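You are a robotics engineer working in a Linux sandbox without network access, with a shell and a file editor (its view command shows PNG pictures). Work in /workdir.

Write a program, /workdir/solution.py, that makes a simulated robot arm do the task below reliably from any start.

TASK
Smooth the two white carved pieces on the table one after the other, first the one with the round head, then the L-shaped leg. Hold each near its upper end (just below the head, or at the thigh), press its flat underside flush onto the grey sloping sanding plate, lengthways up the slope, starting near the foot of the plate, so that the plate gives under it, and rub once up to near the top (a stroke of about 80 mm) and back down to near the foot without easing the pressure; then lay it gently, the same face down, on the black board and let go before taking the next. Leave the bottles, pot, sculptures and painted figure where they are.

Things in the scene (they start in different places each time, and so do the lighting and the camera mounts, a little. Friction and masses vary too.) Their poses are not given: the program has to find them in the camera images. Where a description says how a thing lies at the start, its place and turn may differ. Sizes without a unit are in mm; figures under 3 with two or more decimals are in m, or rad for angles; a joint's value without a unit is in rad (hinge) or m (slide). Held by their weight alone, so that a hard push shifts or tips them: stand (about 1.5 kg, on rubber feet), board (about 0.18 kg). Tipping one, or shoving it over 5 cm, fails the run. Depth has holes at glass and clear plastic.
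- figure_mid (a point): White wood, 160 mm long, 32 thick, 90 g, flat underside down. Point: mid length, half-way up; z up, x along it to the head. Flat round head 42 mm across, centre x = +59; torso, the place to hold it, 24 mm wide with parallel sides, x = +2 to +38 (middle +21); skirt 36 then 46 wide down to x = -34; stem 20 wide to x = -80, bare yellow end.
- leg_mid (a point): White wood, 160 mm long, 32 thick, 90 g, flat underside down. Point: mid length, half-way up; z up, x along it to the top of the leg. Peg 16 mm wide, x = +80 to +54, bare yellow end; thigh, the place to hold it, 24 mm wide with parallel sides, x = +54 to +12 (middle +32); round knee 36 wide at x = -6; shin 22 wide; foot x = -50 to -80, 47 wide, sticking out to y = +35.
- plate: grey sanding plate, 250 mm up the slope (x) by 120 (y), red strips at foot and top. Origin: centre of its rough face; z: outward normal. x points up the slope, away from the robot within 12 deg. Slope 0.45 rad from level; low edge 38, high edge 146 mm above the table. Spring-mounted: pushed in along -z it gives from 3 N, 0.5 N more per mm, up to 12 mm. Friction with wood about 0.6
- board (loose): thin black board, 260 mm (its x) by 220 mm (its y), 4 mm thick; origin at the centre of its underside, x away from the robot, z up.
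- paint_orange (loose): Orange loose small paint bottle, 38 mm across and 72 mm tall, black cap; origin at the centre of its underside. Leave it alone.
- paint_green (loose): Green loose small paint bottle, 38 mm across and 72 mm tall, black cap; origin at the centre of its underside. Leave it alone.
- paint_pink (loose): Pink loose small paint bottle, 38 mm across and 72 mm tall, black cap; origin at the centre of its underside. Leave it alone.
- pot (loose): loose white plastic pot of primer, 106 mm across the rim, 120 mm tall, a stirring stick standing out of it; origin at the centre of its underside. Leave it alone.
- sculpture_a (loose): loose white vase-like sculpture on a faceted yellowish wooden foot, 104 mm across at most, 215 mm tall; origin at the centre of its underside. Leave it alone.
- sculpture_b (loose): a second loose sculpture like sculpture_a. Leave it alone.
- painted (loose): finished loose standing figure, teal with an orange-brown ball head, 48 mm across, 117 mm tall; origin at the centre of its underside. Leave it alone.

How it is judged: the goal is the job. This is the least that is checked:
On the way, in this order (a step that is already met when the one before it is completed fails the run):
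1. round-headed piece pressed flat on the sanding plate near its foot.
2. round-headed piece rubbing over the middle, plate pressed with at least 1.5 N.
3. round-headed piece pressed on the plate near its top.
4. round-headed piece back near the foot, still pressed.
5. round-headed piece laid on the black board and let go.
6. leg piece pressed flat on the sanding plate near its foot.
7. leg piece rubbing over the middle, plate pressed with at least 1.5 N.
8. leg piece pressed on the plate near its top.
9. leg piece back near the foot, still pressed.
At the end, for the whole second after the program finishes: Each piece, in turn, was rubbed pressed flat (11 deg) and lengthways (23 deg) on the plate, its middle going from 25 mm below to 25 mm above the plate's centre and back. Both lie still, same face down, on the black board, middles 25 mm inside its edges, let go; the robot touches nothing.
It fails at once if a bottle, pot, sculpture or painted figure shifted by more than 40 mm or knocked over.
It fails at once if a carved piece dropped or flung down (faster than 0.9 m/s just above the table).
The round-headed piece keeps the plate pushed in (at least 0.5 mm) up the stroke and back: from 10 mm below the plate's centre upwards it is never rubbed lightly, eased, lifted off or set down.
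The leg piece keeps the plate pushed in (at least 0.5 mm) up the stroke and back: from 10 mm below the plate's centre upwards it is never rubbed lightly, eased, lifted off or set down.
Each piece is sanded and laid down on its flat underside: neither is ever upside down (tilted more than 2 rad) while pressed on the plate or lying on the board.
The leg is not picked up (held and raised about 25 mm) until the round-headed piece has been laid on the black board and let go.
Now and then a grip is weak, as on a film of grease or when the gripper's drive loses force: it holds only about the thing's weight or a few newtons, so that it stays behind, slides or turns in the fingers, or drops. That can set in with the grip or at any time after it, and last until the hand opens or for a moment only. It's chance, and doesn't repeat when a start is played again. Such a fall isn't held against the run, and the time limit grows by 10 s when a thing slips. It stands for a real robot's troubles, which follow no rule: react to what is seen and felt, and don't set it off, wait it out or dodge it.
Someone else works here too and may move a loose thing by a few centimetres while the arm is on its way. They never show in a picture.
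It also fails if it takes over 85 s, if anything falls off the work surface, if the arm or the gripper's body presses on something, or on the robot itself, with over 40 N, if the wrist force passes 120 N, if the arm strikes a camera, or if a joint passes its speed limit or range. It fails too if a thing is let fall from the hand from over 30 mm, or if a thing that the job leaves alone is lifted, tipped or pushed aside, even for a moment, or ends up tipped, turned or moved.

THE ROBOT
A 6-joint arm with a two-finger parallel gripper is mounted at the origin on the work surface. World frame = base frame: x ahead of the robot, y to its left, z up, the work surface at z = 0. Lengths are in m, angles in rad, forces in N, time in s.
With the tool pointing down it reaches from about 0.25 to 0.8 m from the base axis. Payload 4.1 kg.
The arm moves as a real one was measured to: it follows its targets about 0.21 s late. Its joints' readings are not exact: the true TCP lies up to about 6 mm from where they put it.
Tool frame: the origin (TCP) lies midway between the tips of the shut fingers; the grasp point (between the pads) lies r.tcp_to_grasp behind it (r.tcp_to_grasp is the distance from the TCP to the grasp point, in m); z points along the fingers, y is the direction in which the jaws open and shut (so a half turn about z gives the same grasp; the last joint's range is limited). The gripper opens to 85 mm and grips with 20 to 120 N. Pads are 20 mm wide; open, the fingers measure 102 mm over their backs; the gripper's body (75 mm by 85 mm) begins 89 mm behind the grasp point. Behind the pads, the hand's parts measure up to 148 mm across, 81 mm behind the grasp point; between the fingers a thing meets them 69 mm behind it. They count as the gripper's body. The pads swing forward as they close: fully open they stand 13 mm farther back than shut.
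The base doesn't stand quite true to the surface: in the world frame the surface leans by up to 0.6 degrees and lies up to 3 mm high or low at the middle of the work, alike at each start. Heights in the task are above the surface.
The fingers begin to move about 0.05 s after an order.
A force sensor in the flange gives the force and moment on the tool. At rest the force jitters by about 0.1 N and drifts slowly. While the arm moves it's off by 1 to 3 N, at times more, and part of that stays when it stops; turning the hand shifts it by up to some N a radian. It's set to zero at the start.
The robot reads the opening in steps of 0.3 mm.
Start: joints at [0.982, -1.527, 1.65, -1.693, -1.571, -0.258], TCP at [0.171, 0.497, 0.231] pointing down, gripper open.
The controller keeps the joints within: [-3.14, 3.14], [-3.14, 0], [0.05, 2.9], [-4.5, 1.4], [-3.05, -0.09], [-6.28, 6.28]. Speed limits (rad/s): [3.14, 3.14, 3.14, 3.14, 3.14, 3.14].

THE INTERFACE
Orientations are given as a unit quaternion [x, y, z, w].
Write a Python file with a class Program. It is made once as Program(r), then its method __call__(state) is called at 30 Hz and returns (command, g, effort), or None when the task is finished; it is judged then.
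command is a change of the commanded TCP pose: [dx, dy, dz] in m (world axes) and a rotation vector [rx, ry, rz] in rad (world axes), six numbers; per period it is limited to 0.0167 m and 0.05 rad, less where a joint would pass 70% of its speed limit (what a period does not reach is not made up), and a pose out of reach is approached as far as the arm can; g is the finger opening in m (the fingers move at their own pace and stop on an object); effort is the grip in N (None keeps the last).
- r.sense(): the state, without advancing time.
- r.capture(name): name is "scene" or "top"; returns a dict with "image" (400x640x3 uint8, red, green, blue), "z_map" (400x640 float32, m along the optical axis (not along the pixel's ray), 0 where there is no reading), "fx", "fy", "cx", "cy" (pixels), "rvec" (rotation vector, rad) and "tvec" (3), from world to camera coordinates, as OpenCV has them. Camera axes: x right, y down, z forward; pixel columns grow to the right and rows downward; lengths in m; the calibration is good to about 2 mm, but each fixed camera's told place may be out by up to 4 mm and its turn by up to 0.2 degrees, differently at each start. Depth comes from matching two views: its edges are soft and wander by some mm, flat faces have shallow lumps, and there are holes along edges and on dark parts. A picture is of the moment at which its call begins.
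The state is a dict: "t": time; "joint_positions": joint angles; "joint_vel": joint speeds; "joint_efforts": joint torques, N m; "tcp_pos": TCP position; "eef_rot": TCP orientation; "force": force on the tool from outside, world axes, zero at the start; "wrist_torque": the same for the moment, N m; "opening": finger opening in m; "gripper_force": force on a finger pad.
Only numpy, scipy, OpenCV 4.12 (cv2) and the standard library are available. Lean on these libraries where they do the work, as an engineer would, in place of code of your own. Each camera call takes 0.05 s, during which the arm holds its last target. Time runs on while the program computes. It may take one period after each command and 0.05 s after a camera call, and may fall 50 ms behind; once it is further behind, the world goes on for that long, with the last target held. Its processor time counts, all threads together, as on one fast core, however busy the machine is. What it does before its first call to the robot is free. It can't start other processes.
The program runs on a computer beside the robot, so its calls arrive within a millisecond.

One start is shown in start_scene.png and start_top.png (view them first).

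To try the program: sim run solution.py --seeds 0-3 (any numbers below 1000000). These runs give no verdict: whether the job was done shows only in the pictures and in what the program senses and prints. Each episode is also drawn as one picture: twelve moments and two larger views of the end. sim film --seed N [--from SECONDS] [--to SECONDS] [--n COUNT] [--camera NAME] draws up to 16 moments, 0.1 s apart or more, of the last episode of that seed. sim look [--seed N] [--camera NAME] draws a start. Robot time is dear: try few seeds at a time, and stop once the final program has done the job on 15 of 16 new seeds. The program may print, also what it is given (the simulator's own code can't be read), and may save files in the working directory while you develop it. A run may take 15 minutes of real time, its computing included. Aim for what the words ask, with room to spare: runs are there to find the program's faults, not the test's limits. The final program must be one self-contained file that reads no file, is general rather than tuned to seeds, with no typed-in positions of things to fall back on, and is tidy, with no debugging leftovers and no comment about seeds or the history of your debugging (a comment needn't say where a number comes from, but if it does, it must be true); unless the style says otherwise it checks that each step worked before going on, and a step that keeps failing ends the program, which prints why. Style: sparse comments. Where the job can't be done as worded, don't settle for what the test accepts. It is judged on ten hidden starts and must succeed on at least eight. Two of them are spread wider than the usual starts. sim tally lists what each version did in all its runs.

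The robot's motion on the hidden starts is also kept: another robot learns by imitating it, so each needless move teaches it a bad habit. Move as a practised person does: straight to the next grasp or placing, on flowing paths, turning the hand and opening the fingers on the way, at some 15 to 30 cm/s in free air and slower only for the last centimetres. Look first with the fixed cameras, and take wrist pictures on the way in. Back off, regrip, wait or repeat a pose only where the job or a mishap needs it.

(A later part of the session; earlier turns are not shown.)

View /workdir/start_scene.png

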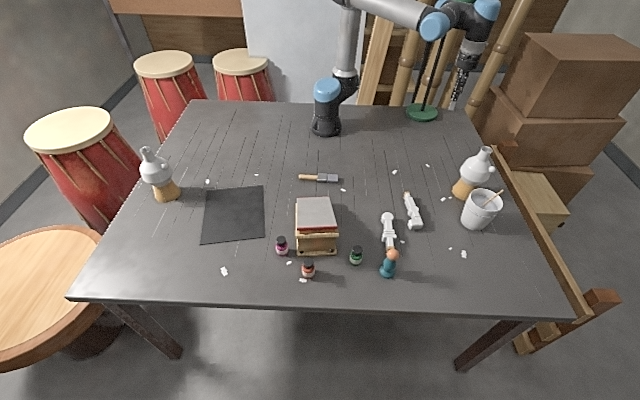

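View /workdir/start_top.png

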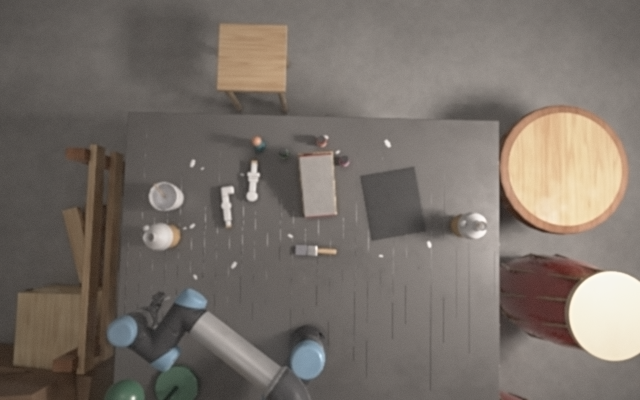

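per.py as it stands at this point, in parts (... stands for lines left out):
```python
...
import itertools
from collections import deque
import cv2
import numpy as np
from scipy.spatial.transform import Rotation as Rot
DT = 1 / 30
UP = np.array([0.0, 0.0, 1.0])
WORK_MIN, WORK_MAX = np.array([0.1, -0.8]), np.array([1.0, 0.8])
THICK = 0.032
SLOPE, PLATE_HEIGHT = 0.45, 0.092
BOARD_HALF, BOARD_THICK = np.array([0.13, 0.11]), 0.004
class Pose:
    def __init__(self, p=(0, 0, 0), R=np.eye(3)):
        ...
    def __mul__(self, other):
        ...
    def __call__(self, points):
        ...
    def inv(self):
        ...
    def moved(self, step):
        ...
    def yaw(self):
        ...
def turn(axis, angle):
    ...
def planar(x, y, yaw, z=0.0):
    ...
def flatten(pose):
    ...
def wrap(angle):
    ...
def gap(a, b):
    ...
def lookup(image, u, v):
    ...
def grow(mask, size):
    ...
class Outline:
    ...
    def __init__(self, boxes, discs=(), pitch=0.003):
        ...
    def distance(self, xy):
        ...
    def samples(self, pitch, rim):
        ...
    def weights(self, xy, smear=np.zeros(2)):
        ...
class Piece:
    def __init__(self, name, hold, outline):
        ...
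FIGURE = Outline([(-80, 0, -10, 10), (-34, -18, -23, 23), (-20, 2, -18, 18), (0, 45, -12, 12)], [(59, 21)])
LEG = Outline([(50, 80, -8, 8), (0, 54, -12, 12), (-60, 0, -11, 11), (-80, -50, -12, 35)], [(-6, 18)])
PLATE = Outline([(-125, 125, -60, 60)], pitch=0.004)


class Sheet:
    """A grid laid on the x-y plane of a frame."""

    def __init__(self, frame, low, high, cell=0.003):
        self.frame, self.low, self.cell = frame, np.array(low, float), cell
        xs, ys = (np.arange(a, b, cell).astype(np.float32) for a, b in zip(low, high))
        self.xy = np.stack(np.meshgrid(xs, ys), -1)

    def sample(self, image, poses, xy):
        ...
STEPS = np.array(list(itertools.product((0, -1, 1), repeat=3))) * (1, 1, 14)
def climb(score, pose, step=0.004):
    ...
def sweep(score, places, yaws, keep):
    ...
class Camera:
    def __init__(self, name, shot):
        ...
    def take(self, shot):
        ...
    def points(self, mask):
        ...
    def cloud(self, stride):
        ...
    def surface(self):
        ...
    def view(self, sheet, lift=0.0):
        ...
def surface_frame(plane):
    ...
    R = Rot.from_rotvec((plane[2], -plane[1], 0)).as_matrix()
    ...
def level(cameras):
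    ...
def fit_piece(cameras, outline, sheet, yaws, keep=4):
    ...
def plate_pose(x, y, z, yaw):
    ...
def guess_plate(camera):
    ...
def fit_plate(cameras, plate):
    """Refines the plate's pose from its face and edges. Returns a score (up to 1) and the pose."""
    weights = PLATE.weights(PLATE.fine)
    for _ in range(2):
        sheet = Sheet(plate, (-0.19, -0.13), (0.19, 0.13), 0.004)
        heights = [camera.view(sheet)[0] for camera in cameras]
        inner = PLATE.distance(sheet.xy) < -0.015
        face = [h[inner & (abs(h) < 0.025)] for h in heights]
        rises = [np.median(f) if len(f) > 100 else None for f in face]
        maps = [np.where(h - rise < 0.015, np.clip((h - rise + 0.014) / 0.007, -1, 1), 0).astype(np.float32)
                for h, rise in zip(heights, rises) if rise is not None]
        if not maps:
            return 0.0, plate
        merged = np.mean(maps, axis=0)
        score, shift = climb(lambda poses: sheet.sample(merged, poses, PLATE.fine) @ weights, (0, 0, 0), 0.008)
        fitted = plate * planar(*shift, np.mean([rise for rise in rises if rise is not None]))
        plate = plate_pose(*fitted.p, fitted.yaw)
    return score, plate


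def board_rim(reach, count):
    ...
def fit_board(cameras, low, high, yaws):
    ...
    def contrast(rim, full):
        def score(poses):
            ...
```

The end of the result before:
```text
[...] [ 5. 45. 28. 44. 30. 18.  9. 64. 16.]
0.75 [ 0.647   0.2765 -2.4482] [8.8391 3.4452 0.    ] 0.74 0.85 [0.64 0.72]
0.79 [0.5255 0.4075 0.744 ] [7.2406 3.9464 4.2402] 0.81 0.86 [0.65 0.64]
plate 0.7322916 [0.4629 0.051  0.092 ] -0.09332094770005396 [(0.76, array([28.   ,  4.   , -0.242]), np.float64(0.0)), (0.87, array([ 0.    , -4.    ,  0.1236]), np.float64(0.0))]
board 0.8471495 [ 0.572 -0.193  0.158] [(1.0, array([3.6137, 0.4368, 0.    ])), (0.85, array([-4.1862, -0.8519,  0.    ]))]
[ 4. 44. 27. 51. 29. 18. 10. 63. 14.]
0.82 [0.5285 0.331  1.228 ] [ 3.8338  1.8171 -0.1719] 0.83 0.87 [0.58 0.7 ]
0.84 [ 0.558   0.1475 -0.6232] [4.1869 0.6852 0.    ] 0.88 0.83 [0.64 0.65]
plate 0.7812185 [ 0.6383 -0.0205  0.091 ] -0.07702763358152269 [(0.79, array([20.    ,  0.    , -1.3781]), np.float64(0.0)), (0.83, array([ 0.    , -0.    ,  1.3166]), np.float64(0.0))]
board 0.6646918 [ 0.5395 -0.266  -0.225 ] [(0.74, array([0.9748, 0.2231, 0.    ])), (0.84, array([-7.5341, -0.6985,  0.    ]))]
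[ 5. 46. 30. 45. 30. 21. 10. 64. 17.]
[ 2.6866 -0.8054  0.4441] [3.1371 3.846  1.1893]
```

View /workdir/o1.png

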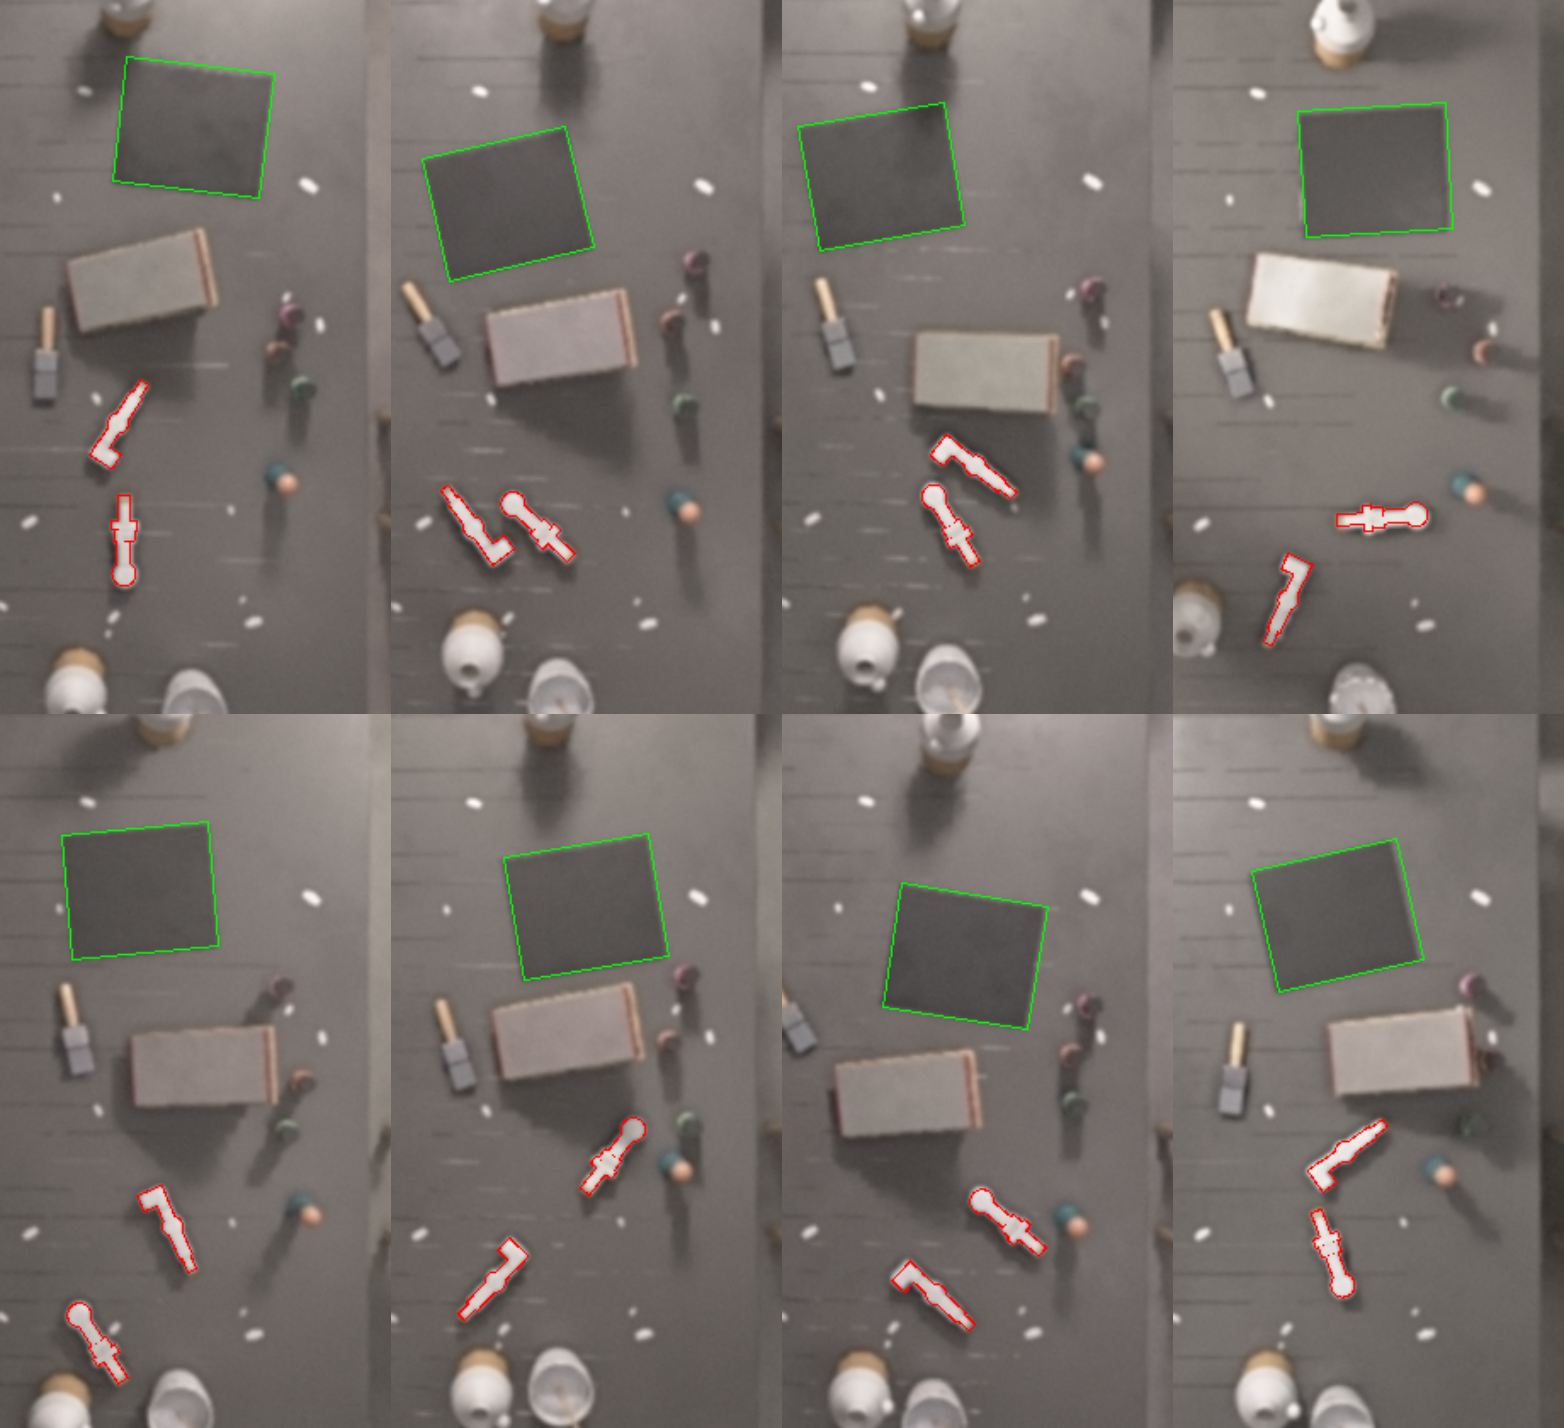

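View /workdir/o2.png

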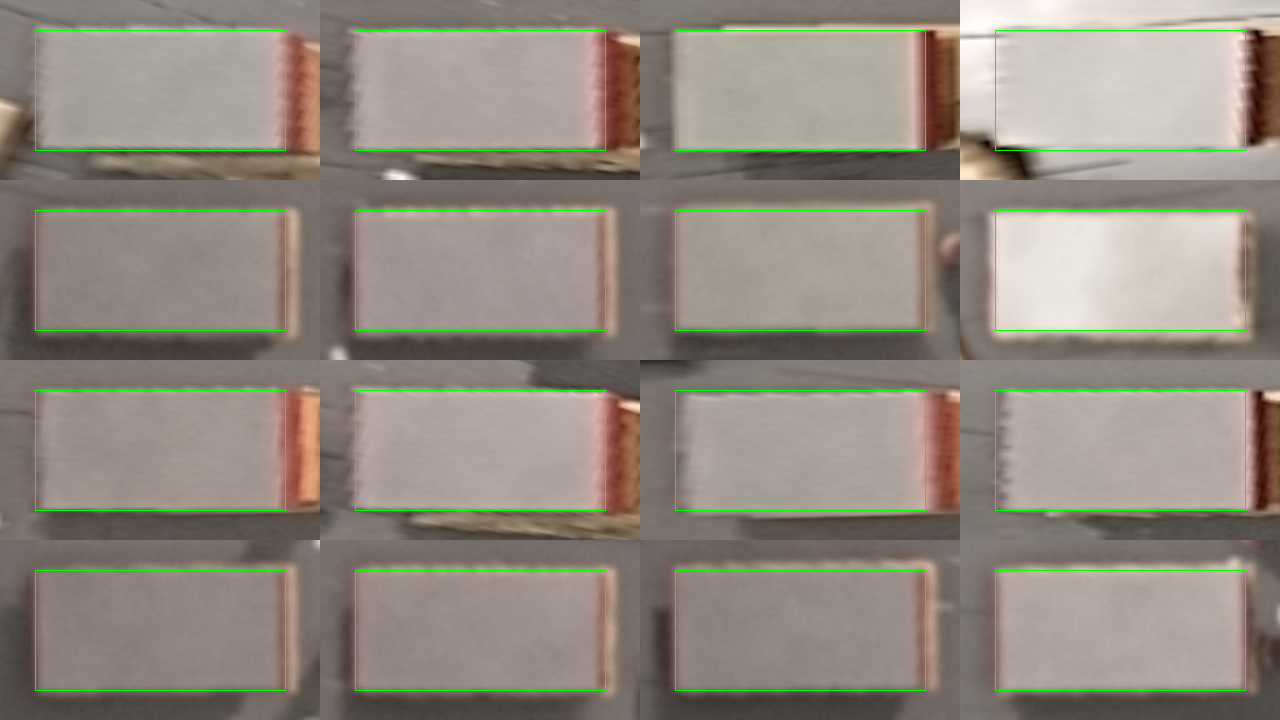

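```bash
cd /workdir; python3 - <<'E'
s=open('per.py').read()
s=s.replace("def __init__(self, frame, low, high, cell=0.003):","def __init__(self, frame, low, high, cell=0.0028):")
s=s.replace("(0.19, 0.13), 0.004)","(0.19, 0.13), 0.0033)")
s=s.replace("        plate = plate_pose(*fitted.p, fitted.yaw)\n","        centre = fitted.p + fitted.R[:, 0] * (PLATE_HEIGHT - fitted.p[2]) / np.sin(SLOPE)\n        plate = plate_pose(*centre, fitted.yaw)\n")
open('per.py','w').write(s)
E
cat > mot.py <<'E'


# ---------------------------------------------------------------- paths
# A hand pose is six numbers: the TCP's x, y, z, then yaw (not wrapped), pitch and roll away from pointing down.

DOWN = np.diag([1.0, -1.0, -1.0])
SPEED, ACCELERATION = 0.29, 0.9
METRIC = np.array([1, 1, 1, 0.21, 0.21, 0.21])  # metres of travel that a radian of turn counts for
MARGIN = 0.025


def hand_rotations(hands):
    return Rot.from_euler("ZYX", hands[..., 3:].reshape(-1, 3)).as_matrix().reshape(*hands.shape[:-1], 3, 3) @ DOWN


def to_pose(hand):
    return Pose(hand[:3], hand_rotations(hand))


def to_hand(pose, near_yaw):
    yaw, pitch, roll = Rot.from_matrix(pose.R @ DOWN).as_euler("ZYX")
    return np.r_[pose.p, near_yaw + wrap(yaw - near_yaw), pitch, roll]


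def shifted(hand, step):
    return hand + np.r_[step, 0, 0, 0]


def hand_spheres(opening):
    """Rows of x, y, z, radius in the tool frame."""
    half = opening / 2
    finger = [(half + 0.004, -0.012, 0.011), (half + 0.008, -0.034, 0.014), (half + 0.016, -0.058, 0.018),
              (0.05, -0.078, 0.02), (0.054, -0.1, 0.022)]
    return np.array([(0, side * y, z, radius) for y, z, radius in finger for side in (-1, 1)]
                    + [(0, 0, -z, 0.048) for z in (0.13, 0.17, 0.21)] + [(0, 0, -0.26, 0.065)])


def piece_spheres(piece, held):
    xy = [(x, 0) for x in np.linspace(-0.065, 0.065, 6)] + [(-0.065, 0.018)] * (piece.outline is LEG)
    return np.c_[held(np.c_[xy, np.full(len(xy), THICK / 2)]), np.full(len(xy), 0.019)]


class Obstacles:
    """A height map of the things on the table, and distances to them."""
    CELL = 0.005
    LEVELS = np.arange(0.02, 0.245, 0.01, dtype=np.float32)

    def __init__(self, cameras, hand):
        self.sheet = Sheet(Pose(), WORK_MIN, WORK_MAX, self.CELL)
        p = np.vstack([camera.cloud(1) for camera in cameras])
        p = p[(p[:, 2] > 0.018) & (p[:, 2] < 0.235)]
        p = p[(p[:, :2] > WORK_MIN).all(1) & (p[:, :2] < WORK_MAX - self.CELL).all(1)]
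        local = hand.inv()(p)
        p = p[(local[:, 2] > 0.06) | (np.hypot(local[:, 0], local[:, 1]) > 0.1)]
        self.heights = np.zeros(self.sheet.xy.shape[:2], np.float32)
        column, row = np.rint((p[:, :2] - WORK_MIN) / self.CELL).astype(int).T
        np.maximum.at(self.heights, (row, column), p[:, 2])
        crowd = cv2.blur((self.heights > 0).astype(np.float32), (3, 3))
        self.heights[crowd < 0.3] = 0
        self.distances = None

    def mark(self, outline, pose, height, rim):
        local = pose.inv()(np.dstack([self.sheet.xy, np.full(self.heights.shape, pose.p[2])]))
        near = (abs(local[..., 0]) < 0.11) & (abs(local[..., 1]) < 0.07) & (self.heights < THICK + 0.025)
        near[near] = outline.distance(local[near]) < rim
        self.heights[near] = height
        self.distances = None

    def clearance(self, hands, spheres):
        """Least distance from the spheres to anything, for each hand pose."""
        if self.distances is None:
            self.distances = np.dstack([
                cv2.distanceTransform((self.heights < z - 0.005).astype(np.uint8), cv2.DIST_L2, 5).clip(0, 99)
                for z in self.LEVELS]) * np.float32(self.CELL)
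        p = spheres[:, :3] @ np.swapaxes(hand_rotations(hands), -1, -2) + hands[..., None, :3]
        cell = np.rint((p[..., :2] - WORK_MIN) / self.CELL).astype(int).clip(0, np.array(self.heights.shape[::-1]) - 1)
        beside = self.distances[cell[..., 1], cell[..., 0]]
        above = np.maximum(p[..., 2:].astype(np.float32) - self.LEVELS, 0)
        return (np.sqrt((beside * beside + above * above).min(-1)) - spheres[:, 3]).min(-1)


def smoothstep(u):
    u = np.clip(u, 0, 1)
    return u * u * (3 - 2 * u)


def arc(start, leave, end, arrive, shape, count):
    """A curve that leaves along one direction and arrives against another, turning the hand on the way."""
    reach_out, reach_in, bow, (turn_from, turn_to) = shape
    u = np.linspace(0, 1, count)[:, None]
    a, b = start[:3], end[:3]
    across = np.cross(UP, b - a) / max(np.linalg.norm(b - a), 0.1)
    points = ((1 - u) ** 3 * a + 3 * u * (1 - u) ** 2 * (a + reach_out * leave)
              + 3 * u ** 2 * (1 - u) * (b + reach_in * arrive) + u ** 3 * b + 16 * (u * (1 - u)) ** 2 * bow * across)
    return np.c_[points, start[3:] + smoothstep((u - turn_from) / (turn_to - turn_from)) * (end - start)[3:]]


def route(obstacles, spheres, start, leave, lead_out, end, arrive, lead_in):
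    """The shortest of a family of paths that keeps clear. Each begins and ends with a straight lead."""
    a, b = shifted(start, lead_out * leave), shifted(end, lead_in * arrive)
    size = min(1.0, np.linalg.norm((b - a) * METRIC) / 0.2)
    reaches = size * np.array([0.045, 0.09, 0.16])
    for bows in ((0,), (0, -0.04, 0.04, -0.09, 0.09)):
        shapes = list(itertools.product(reaches, reaches, bows, ((0, 1), (0.3, 1), (0, 0.7))))
        paths = np.array([arc(a, leave, b, arrive, shape, 20) for shape in shapes])
        lengths = np.linalg.norm(np.diff(paths, axis=1) * METRIC, axis=2).sum(1)
        clear = obstacles.clearance(paths, spheres)
        from_ends = [np.linalg.norm((paths - hand) * METRIC, axis=2) for hand in (a, b)]
        wanted = np.minimum(MARGIN, np.minimum(clear[:, :1] + 0.3 * from_ends[0], clear[:, -1:] + 0.3 * from_ends[1]))
        lack = np.maximum(wanted - clear, 0).max(1)
        best = np.argmin(lengths + 600 * lack ** 2)
        if lack[best] < 0.005:
            break
    middle = arc(a, leave, b, arrive, shapes[best], 80)
    return np.vstack([np.linspace(start, a, 12), middle, np.linspace(b, end, 16)]), clear[best].min()


def timed(path, first=0.0, last=0.0, top=SPEED, ease=4.0):
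    """The path's poses period by period, starting and ending at the given speeds and easing off near the end."""
    along = np.r_[0, np.cumsum(np.linalg.norm(np.diff(path, axis=0) * METRIC, axis=1))]
    s = np.linspace(0, max(along[-1], 1e-6), int(along[-1] / 0.002) + 4)
    path = np.array([np.interp(s, along, column) for column in path.T]).T
    bend = np.linalg.norm(np.gradient(np.gradient(path * METRIC, s, axis=0), s, axis=0), axis=1)
    bend = np.convolve(np.pad(bend, 3, "edge"), np.ones(7) / 7, "valid")
    limit = np.minimum(np.sqrt(ACCELERATION / (bend + 1e-6)), np.minimum(top, 0.03 + ease * (s[-1] - s))) ** 2
    limit[0], limit[-1] = first ** 2, last ** 2
    gain = 2 * ACCELERATION * s
    limit = np.minimum.accumulate(limit - gain) + gain
    speed = np.sqrt(np.maximum(np.minimum.accumulate((limit + gain)[::-1])[::-1] - gain, 0))
    t = np.r_[0, np.cumsum(2 * np.diff(s) / (speed[1:] + speed[:-1]))]
    ticks = np.linspace(0, t[-1], int(np.ceil(t[-1] / DT)) + 1)[1:]
    return np.array([np.interp(ticks, t, column) for column in path.T]).T
E
cat > task0.py <<'E'


GRIP, JAW_GAP, TIP_HEIGHT = 80.0, 0.054, 0.011
class Program:
    def __init__(self, r):
        self.r = r
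        self.pieces = [Piece("fig", 0.022, FIGURE), Piece("leg", 0.032, LEG)]
        self.job = self.run()
        self.note=''
    def __call__(self, state):
        self.state = state
        return next(self.job, None)
    @property
    def tcp(self):
        return self.table.inv() * Pose(self.state["tcp_pos"], Rot.from_quat(self.state["eef_rot"]).as_matrix())
    @property
    def force(self):
        return self.table.R.T @ self.state["force"]
    def step(self, hand):
        goal = self.table * to_pose(hand)
        move, spin = goal.p - self.sent.p, Rot.from_matrix(goal.R @ self.sent.R.T).as_rotvec()
        move *= min(1, 0.016 / (np.linalg.norm(move) + 1e-12))
        spin *= min(1, 0.049 / (np.linalg.norm(spin) + 1e-12))
        self.sent = Pose(self.sent.p + move, Rot.from_rotvec(spin).as_matrix() @ self.sent.R)
        self.hand = hand
        yield np.r_[move, spin], self.jaws, self.effort
    def follow(self, hands):
        for h in hands: yield from self.step(h)
    def wait(self,n):
        for _ in range(n): yield from self.step(self.hand)
    def look(self):
        for c in self.cameras: c.take(self.r.capture(c.name))
    def run(self):
        self.cameras = cams = [Camera(n, self.r.capture(n)) for n in ("scene", "top")]
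        self.table = level(cams)
        self.sent = self.table * self.tcp
        self.hand = to_hand(self.tcp, 0)
        self.jaws, self.effort = JAW_GAP, GRIP
        for piece in self.pieces:
            _, piece.pose = fit_piece(cams, piece.outline, Sheet(Pose(), WORK_MIN, WORK_MAX), np.arange(0, 6.28, .2))
        _, self.plate = fit_plate(cams, guess_plate(cams[1]))
        _, self.board = fit_board(cams, WORK_MIN, WORK_MAX, np.arange(-1.5, 1.6, .1))
        self.obstacles = ob = Obstacles(cams, self.tcp)
        n = self.plate.R[:, 2]
        lead=0
        for k,piece in enumerate(self.pieces):
            ob.mark(piece.outline, piece.pose, 0, 0.014)
            g = [piece.pose * Pose((piece.hold, 0, TIP_HEIGHT), turn('z', f) @ DOWN) for f in (0, np.pi)]
            goal = min((to_hand(x, self.hand[3]) for x in g), key=lambda h: abs(h[3]-self.hand[3])+.3*abs(h[3]))
            self.held = held = to_pose(goal).inv() * piece.pose
            path, c = route(ob, hand_spheres(JAW_GAP), self.hand, UP*(k>0), lead, goal, UP, .04)
            print('approach', self.state['t'], c, ob.clearance(goal[None],hand_spheres(JAW_GAP)))
            self.note='approach'
            yield from self.follow(timed(path))
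            yield from self.wait(4)
            self.note='close'
            self.jaws=0
            yield from self.wait(18)
            self.look()
            print(self.state['opening'], self.state['gripper_force'])
            sp = np.vstack([hand_spheres(.024), piece_spheres(piece, held)])
            goal = to_hand(self.plate * Pose((-.04, 0, .008)) * held.inv(), self.hand[3])
            path, c = route(ob, sp, self.hand, UP, .025, goal, n, .015)
            print('carry', self.state['t'], c)
            self.note='carry'
            hs=timed(path, last=.025)
            for part in np.array_split(hs,3):
                yield from self.follow(part)
                self.look()
            self.note='press'
            base=self.force@n
            for i in range(40):
                yield from self.step(shifted(self.hand, -n*.025*DT))
                if self.force@n-base>2.5: break
            touch=(self.plate.inv()*self.tcp*held).p[2]
            print('touch',touch)
            at=lambda x: to_hand(self.plate * Pose((x, 0, touch-.0065)) * held.inv(), self.hand[3])
            yield from self.follow(timed(np.array([self.hand,at(-.04)]),top=.03))
            yield from self.wait(8)
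            self.look()
            self.note='rub'
            for x in (.04,-.04):
                yield from self.follow(timed(np.array([self.hand,at(x)]),top=.08,ease=9))
                self.look()
            yield from self.wait(4)
            self.note='toboard'
            goal = to_hand(self.board * Pose((-.01, .05*(2*k-1), .006)) * held.inv(), self.hand[3])
            path, c = route(ob, sp, self.hand, n, .02, goal, UP, .02)
            print('toboard', self.state['t'], c)
            yield from self.follow(timed(path, last=.01))
            self.note='lay'
            yield from self.wait(5)
            base=self.force[2]
            for i in range(60):
                yield from self.step(shifted(self.hand, -UP*.008*DT))
                if self.force[2]-base>2.5: break
            print('lay',(self.board.inv()*self.tcp*held).p[2])
            self.hand=to_hand(self.tcp,self.hand[3])
            yield from self.wait(8)
            self.jaws=JAW_GAP
            self.note='open'
            yield from self.wait(12)
            ob.mark(piece.outline, self.tcp*held, .036, 0.003)
            lead=.035
        yield from self.follow(timed(np.array([self.hand,shifted(self.hand,.08*UP)])))
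        yield from self.wait(6)
        self.look()
E
cat > harness.py <<'E'


import pickle as _pk, os as _os, time as _tm
_Base = Program
class _R:
    def __init__(s, r, o): s.r, s.o, s.tcp_to_grasp = r, o, r.tcp_to_grasp
    def sense(s): return s.r.sense()
    def capture(s, n):
        c = s.r.capture(n)
        s.o._shots.append((s.o._st['t'], n, c, s.o._st, len(s.o._log)))
        return c
class Program(_Base):
    def __init__(s, r):
        s._log, s._shots = [], []
        super().__init__(_R(r, s))
    def __call__(s, st):
        s._st = st
        t=_tm.process_time()
        try:
            out = super().__call__(st)
        except Exception:
            import traceback; print(traceback.format_exc()); out=None
        g=s.job; names=[]
        while g is not None and hasattr(g,'gi_code'):
            names.append(g.gi_code.co_name); g=g.gi_yieldfrom
        s._log.append(dict(st, hand=getattr(s,'hand',None), sent=s.sent.p.copy(), note=getattr(s,'note','/'.join(names[1:-1])), out=out, cpu=_tm.process_time()-t))
        if out is not None and '_inject' in globals(): out=_inject(s,st,out,names)
        if out is None:
            f='/workdir/logs/%d_%d.pkl'%(int(_tm.time())%100000,_os.getpid())
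            P=lambda p:(p.p,p.R)
            _pk.dump(dict(log=s._log,shots=s._shots,table=P(s.table),plate=P(s.plate),board=P(s.board),H=s.obstacles.heights,cams=[(P(c.pose),c.scale) for c in s.cameras]),open(f,'wb'))
            print('log',f)
        return out
E
mkdir -p logs; cat per.py mot.py task0.py harness.py > dev.py; time sim run dev.py --seeds 0-2; ls pics
```

```text
seed 0: ran (29.82 s, 0.28 s of it while the program computed)
  peaks (forces smoothed over 0.04 s; joint_speed as a share of its limit): {'wrist_N': 15.83, 'joint_speed': 0.46}
  printed:
    approach 0.0 0.10409494483470917 [0.13600075]
    0.01885 80.54331943721081
    carry 3.1417 0.008641389518976212
    touch 0.0005125774587535319
    toboard 10.0083 -0.0001986126005649562
    lay 0.00230855395159202
    approach 13.8417 0.017565479442477227 [0.08889247]
    0.01885 80.63586473464966
    carry 17.8417 0.008641389518976212
    touch -0.00022458298803213796
    toboard 23.675 -0.0005394598990678783
    lay 0.002135751566424938
    log /workdir/logs/25930_2402.pkl
seed 1: ran (31.04 s, 0.24 s of it while the program computed)
  peaks (forces smoothed over 0.04 s; joint_speed as a share of its limit): {'wrist_N': 21.22, 'joint_speed': 0.32}
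  printed:
    approach 0.0 0.039106544047594075 [0.07968093]
    0.0195 81.48301536217332
    carry 4.075 0.008649018913507462
    touch -0.0002734258302032333
    toboard 10.5083 -0.00019457438588142348
    lay 0.0022732281714156824
    approach 14.0417 0.02044984692335129 [0.023]
    0.0195 80.94400068163964
    carry 19.0083 0.008649018913507462
    touch 0.011623354719946022
    toboard 25.775 0.009933588415384293
    lay 0.00809163937556488
    log /workdir/logs/25931_2401.pkl
seed 2: stopped at 2.59 s: the force at the wrist passed 120 N (2.59 s, 0.2 s of it while the program computed)
  peaks (forces smoothed over 0.04 s; joint_speed as a share of its limit): {'wrist_N': 122.66, 'joint_speed': 0.16}; upsets: ['figure was moved 19 mm at 1.6 s']
  printed:
    approach 0.0 0.030391123086214066 [0.00941885]
seed 0 drawn, picture: /workdir/pics/film_11_0.png
seed 1 drawn, picture: /workdir/pics/film_11_1.png
seed 2 drawn, picture: /workdir/pics/film_11_2.png
3 run
film_11_0.png
film_11_1.png
film_11_2.png

real	0m32.713s
user	0m0.025s
sys	0m0.004s
```

View /workdir/pics/film_11_1.png

```bash
cd /workdir; cat > plot.py <<'E'
import pickle,sys,numpy as np,cv2
from per import *
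def load(f):
    d=pickle.load(open(f,'rb'));d['T']=Pose(*d['table']);d['PL']=Pose(*d['plate']);return d
def plot(d,t0=0,t1=99,name='o1.png'):
    L=[l for l in d['log'] if t0<=l['t']<=t1];t=np.array([l['t'] for l in L])
    A=lambda k:np.array([l[k] for l in L])
    F=A('force');PL=d['T']*d['PL']
    p=A('tcp_pos')
    rows=[('F world',F,(-12,16)),('F plate',F@PL.R,(-8,12)),('torque',A('wrist_torque'),None),('n (mm) meas/sent',np.c_[PL.inv()(p)[:,2],PL.inv()(A('sent'))[:,2]]*1e3,(-10,40)),
      ('z',np.c_[d['T'].inv()(p)[:,2],d['T'].inv()(A('sent'))[:,2]]*1e3,None),('speed',np.c_[np.linalg.norm(np.gradient(p,t,axis=0),axis=1),np.linalg.norm(np.gradient(A('sent'),t,axis=0),axis=1)],(0,.35)),('open/grip',np.c_[A('opening')*1e3,A('gripper_force')],(0,125))]
    W,H=1800,190;im=np.full((H*len(rows),W,3),255,'u1')
    X=(t-t[0])/(t[-1]-t[0])*(W-60)+50
    for i,(n,y,r) in enumerate(rows):
        lo,hi=r or (y.min(),y.max());Y=lambda v:i*H+H-8-(np.clip(v,lo,hi)-lo)/(hi-lo)*(H-16)
        for v in np.linspace(lo,hi,6):
            cv2.line(im,(50,int(Y(v))),(W,int(Y(v))),(220,)*3);cv2.putText(im,'%.3g'%v,(0,int(Y(v))+4),0,.4,(0,0,0))
        for s in np.arange(np.ceil(t[0]),t[-1]):
            x=int(np.interp(s,t,X));cv2.line(im,(x,i*H),(x,i*H+H),(220,)*3);cv2.putText(im,'%d'%s,(x,i*H+H-2),0,.4,(0,0,0))
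        for j,c in zip(range(y.shape[1]),((0,0,255),(0,160,0),(255,0,0))):
            cv2.polylines(im,[np.c_[X,Y(y[:,j])].astype('i4')],False,c,1,cv2.LINE_AA)
        cv2.putText(im,n,(60,i*H+20),0,.5,(0,0,0))
    cv2.imwrite(name,im)
if __name__=='__main__':
    plot(load(sys.argv[1]),*map(float,sys.argv[2:4]),*sys.argv[4:5])
E
python3 plot.py logs/25930_2402.pkl 0 15 o1.png; python3 plot.py logs/25931_2401.pkl 15 31 o2.png
```

View /workdir/o1.png

View /workdir/o2.png

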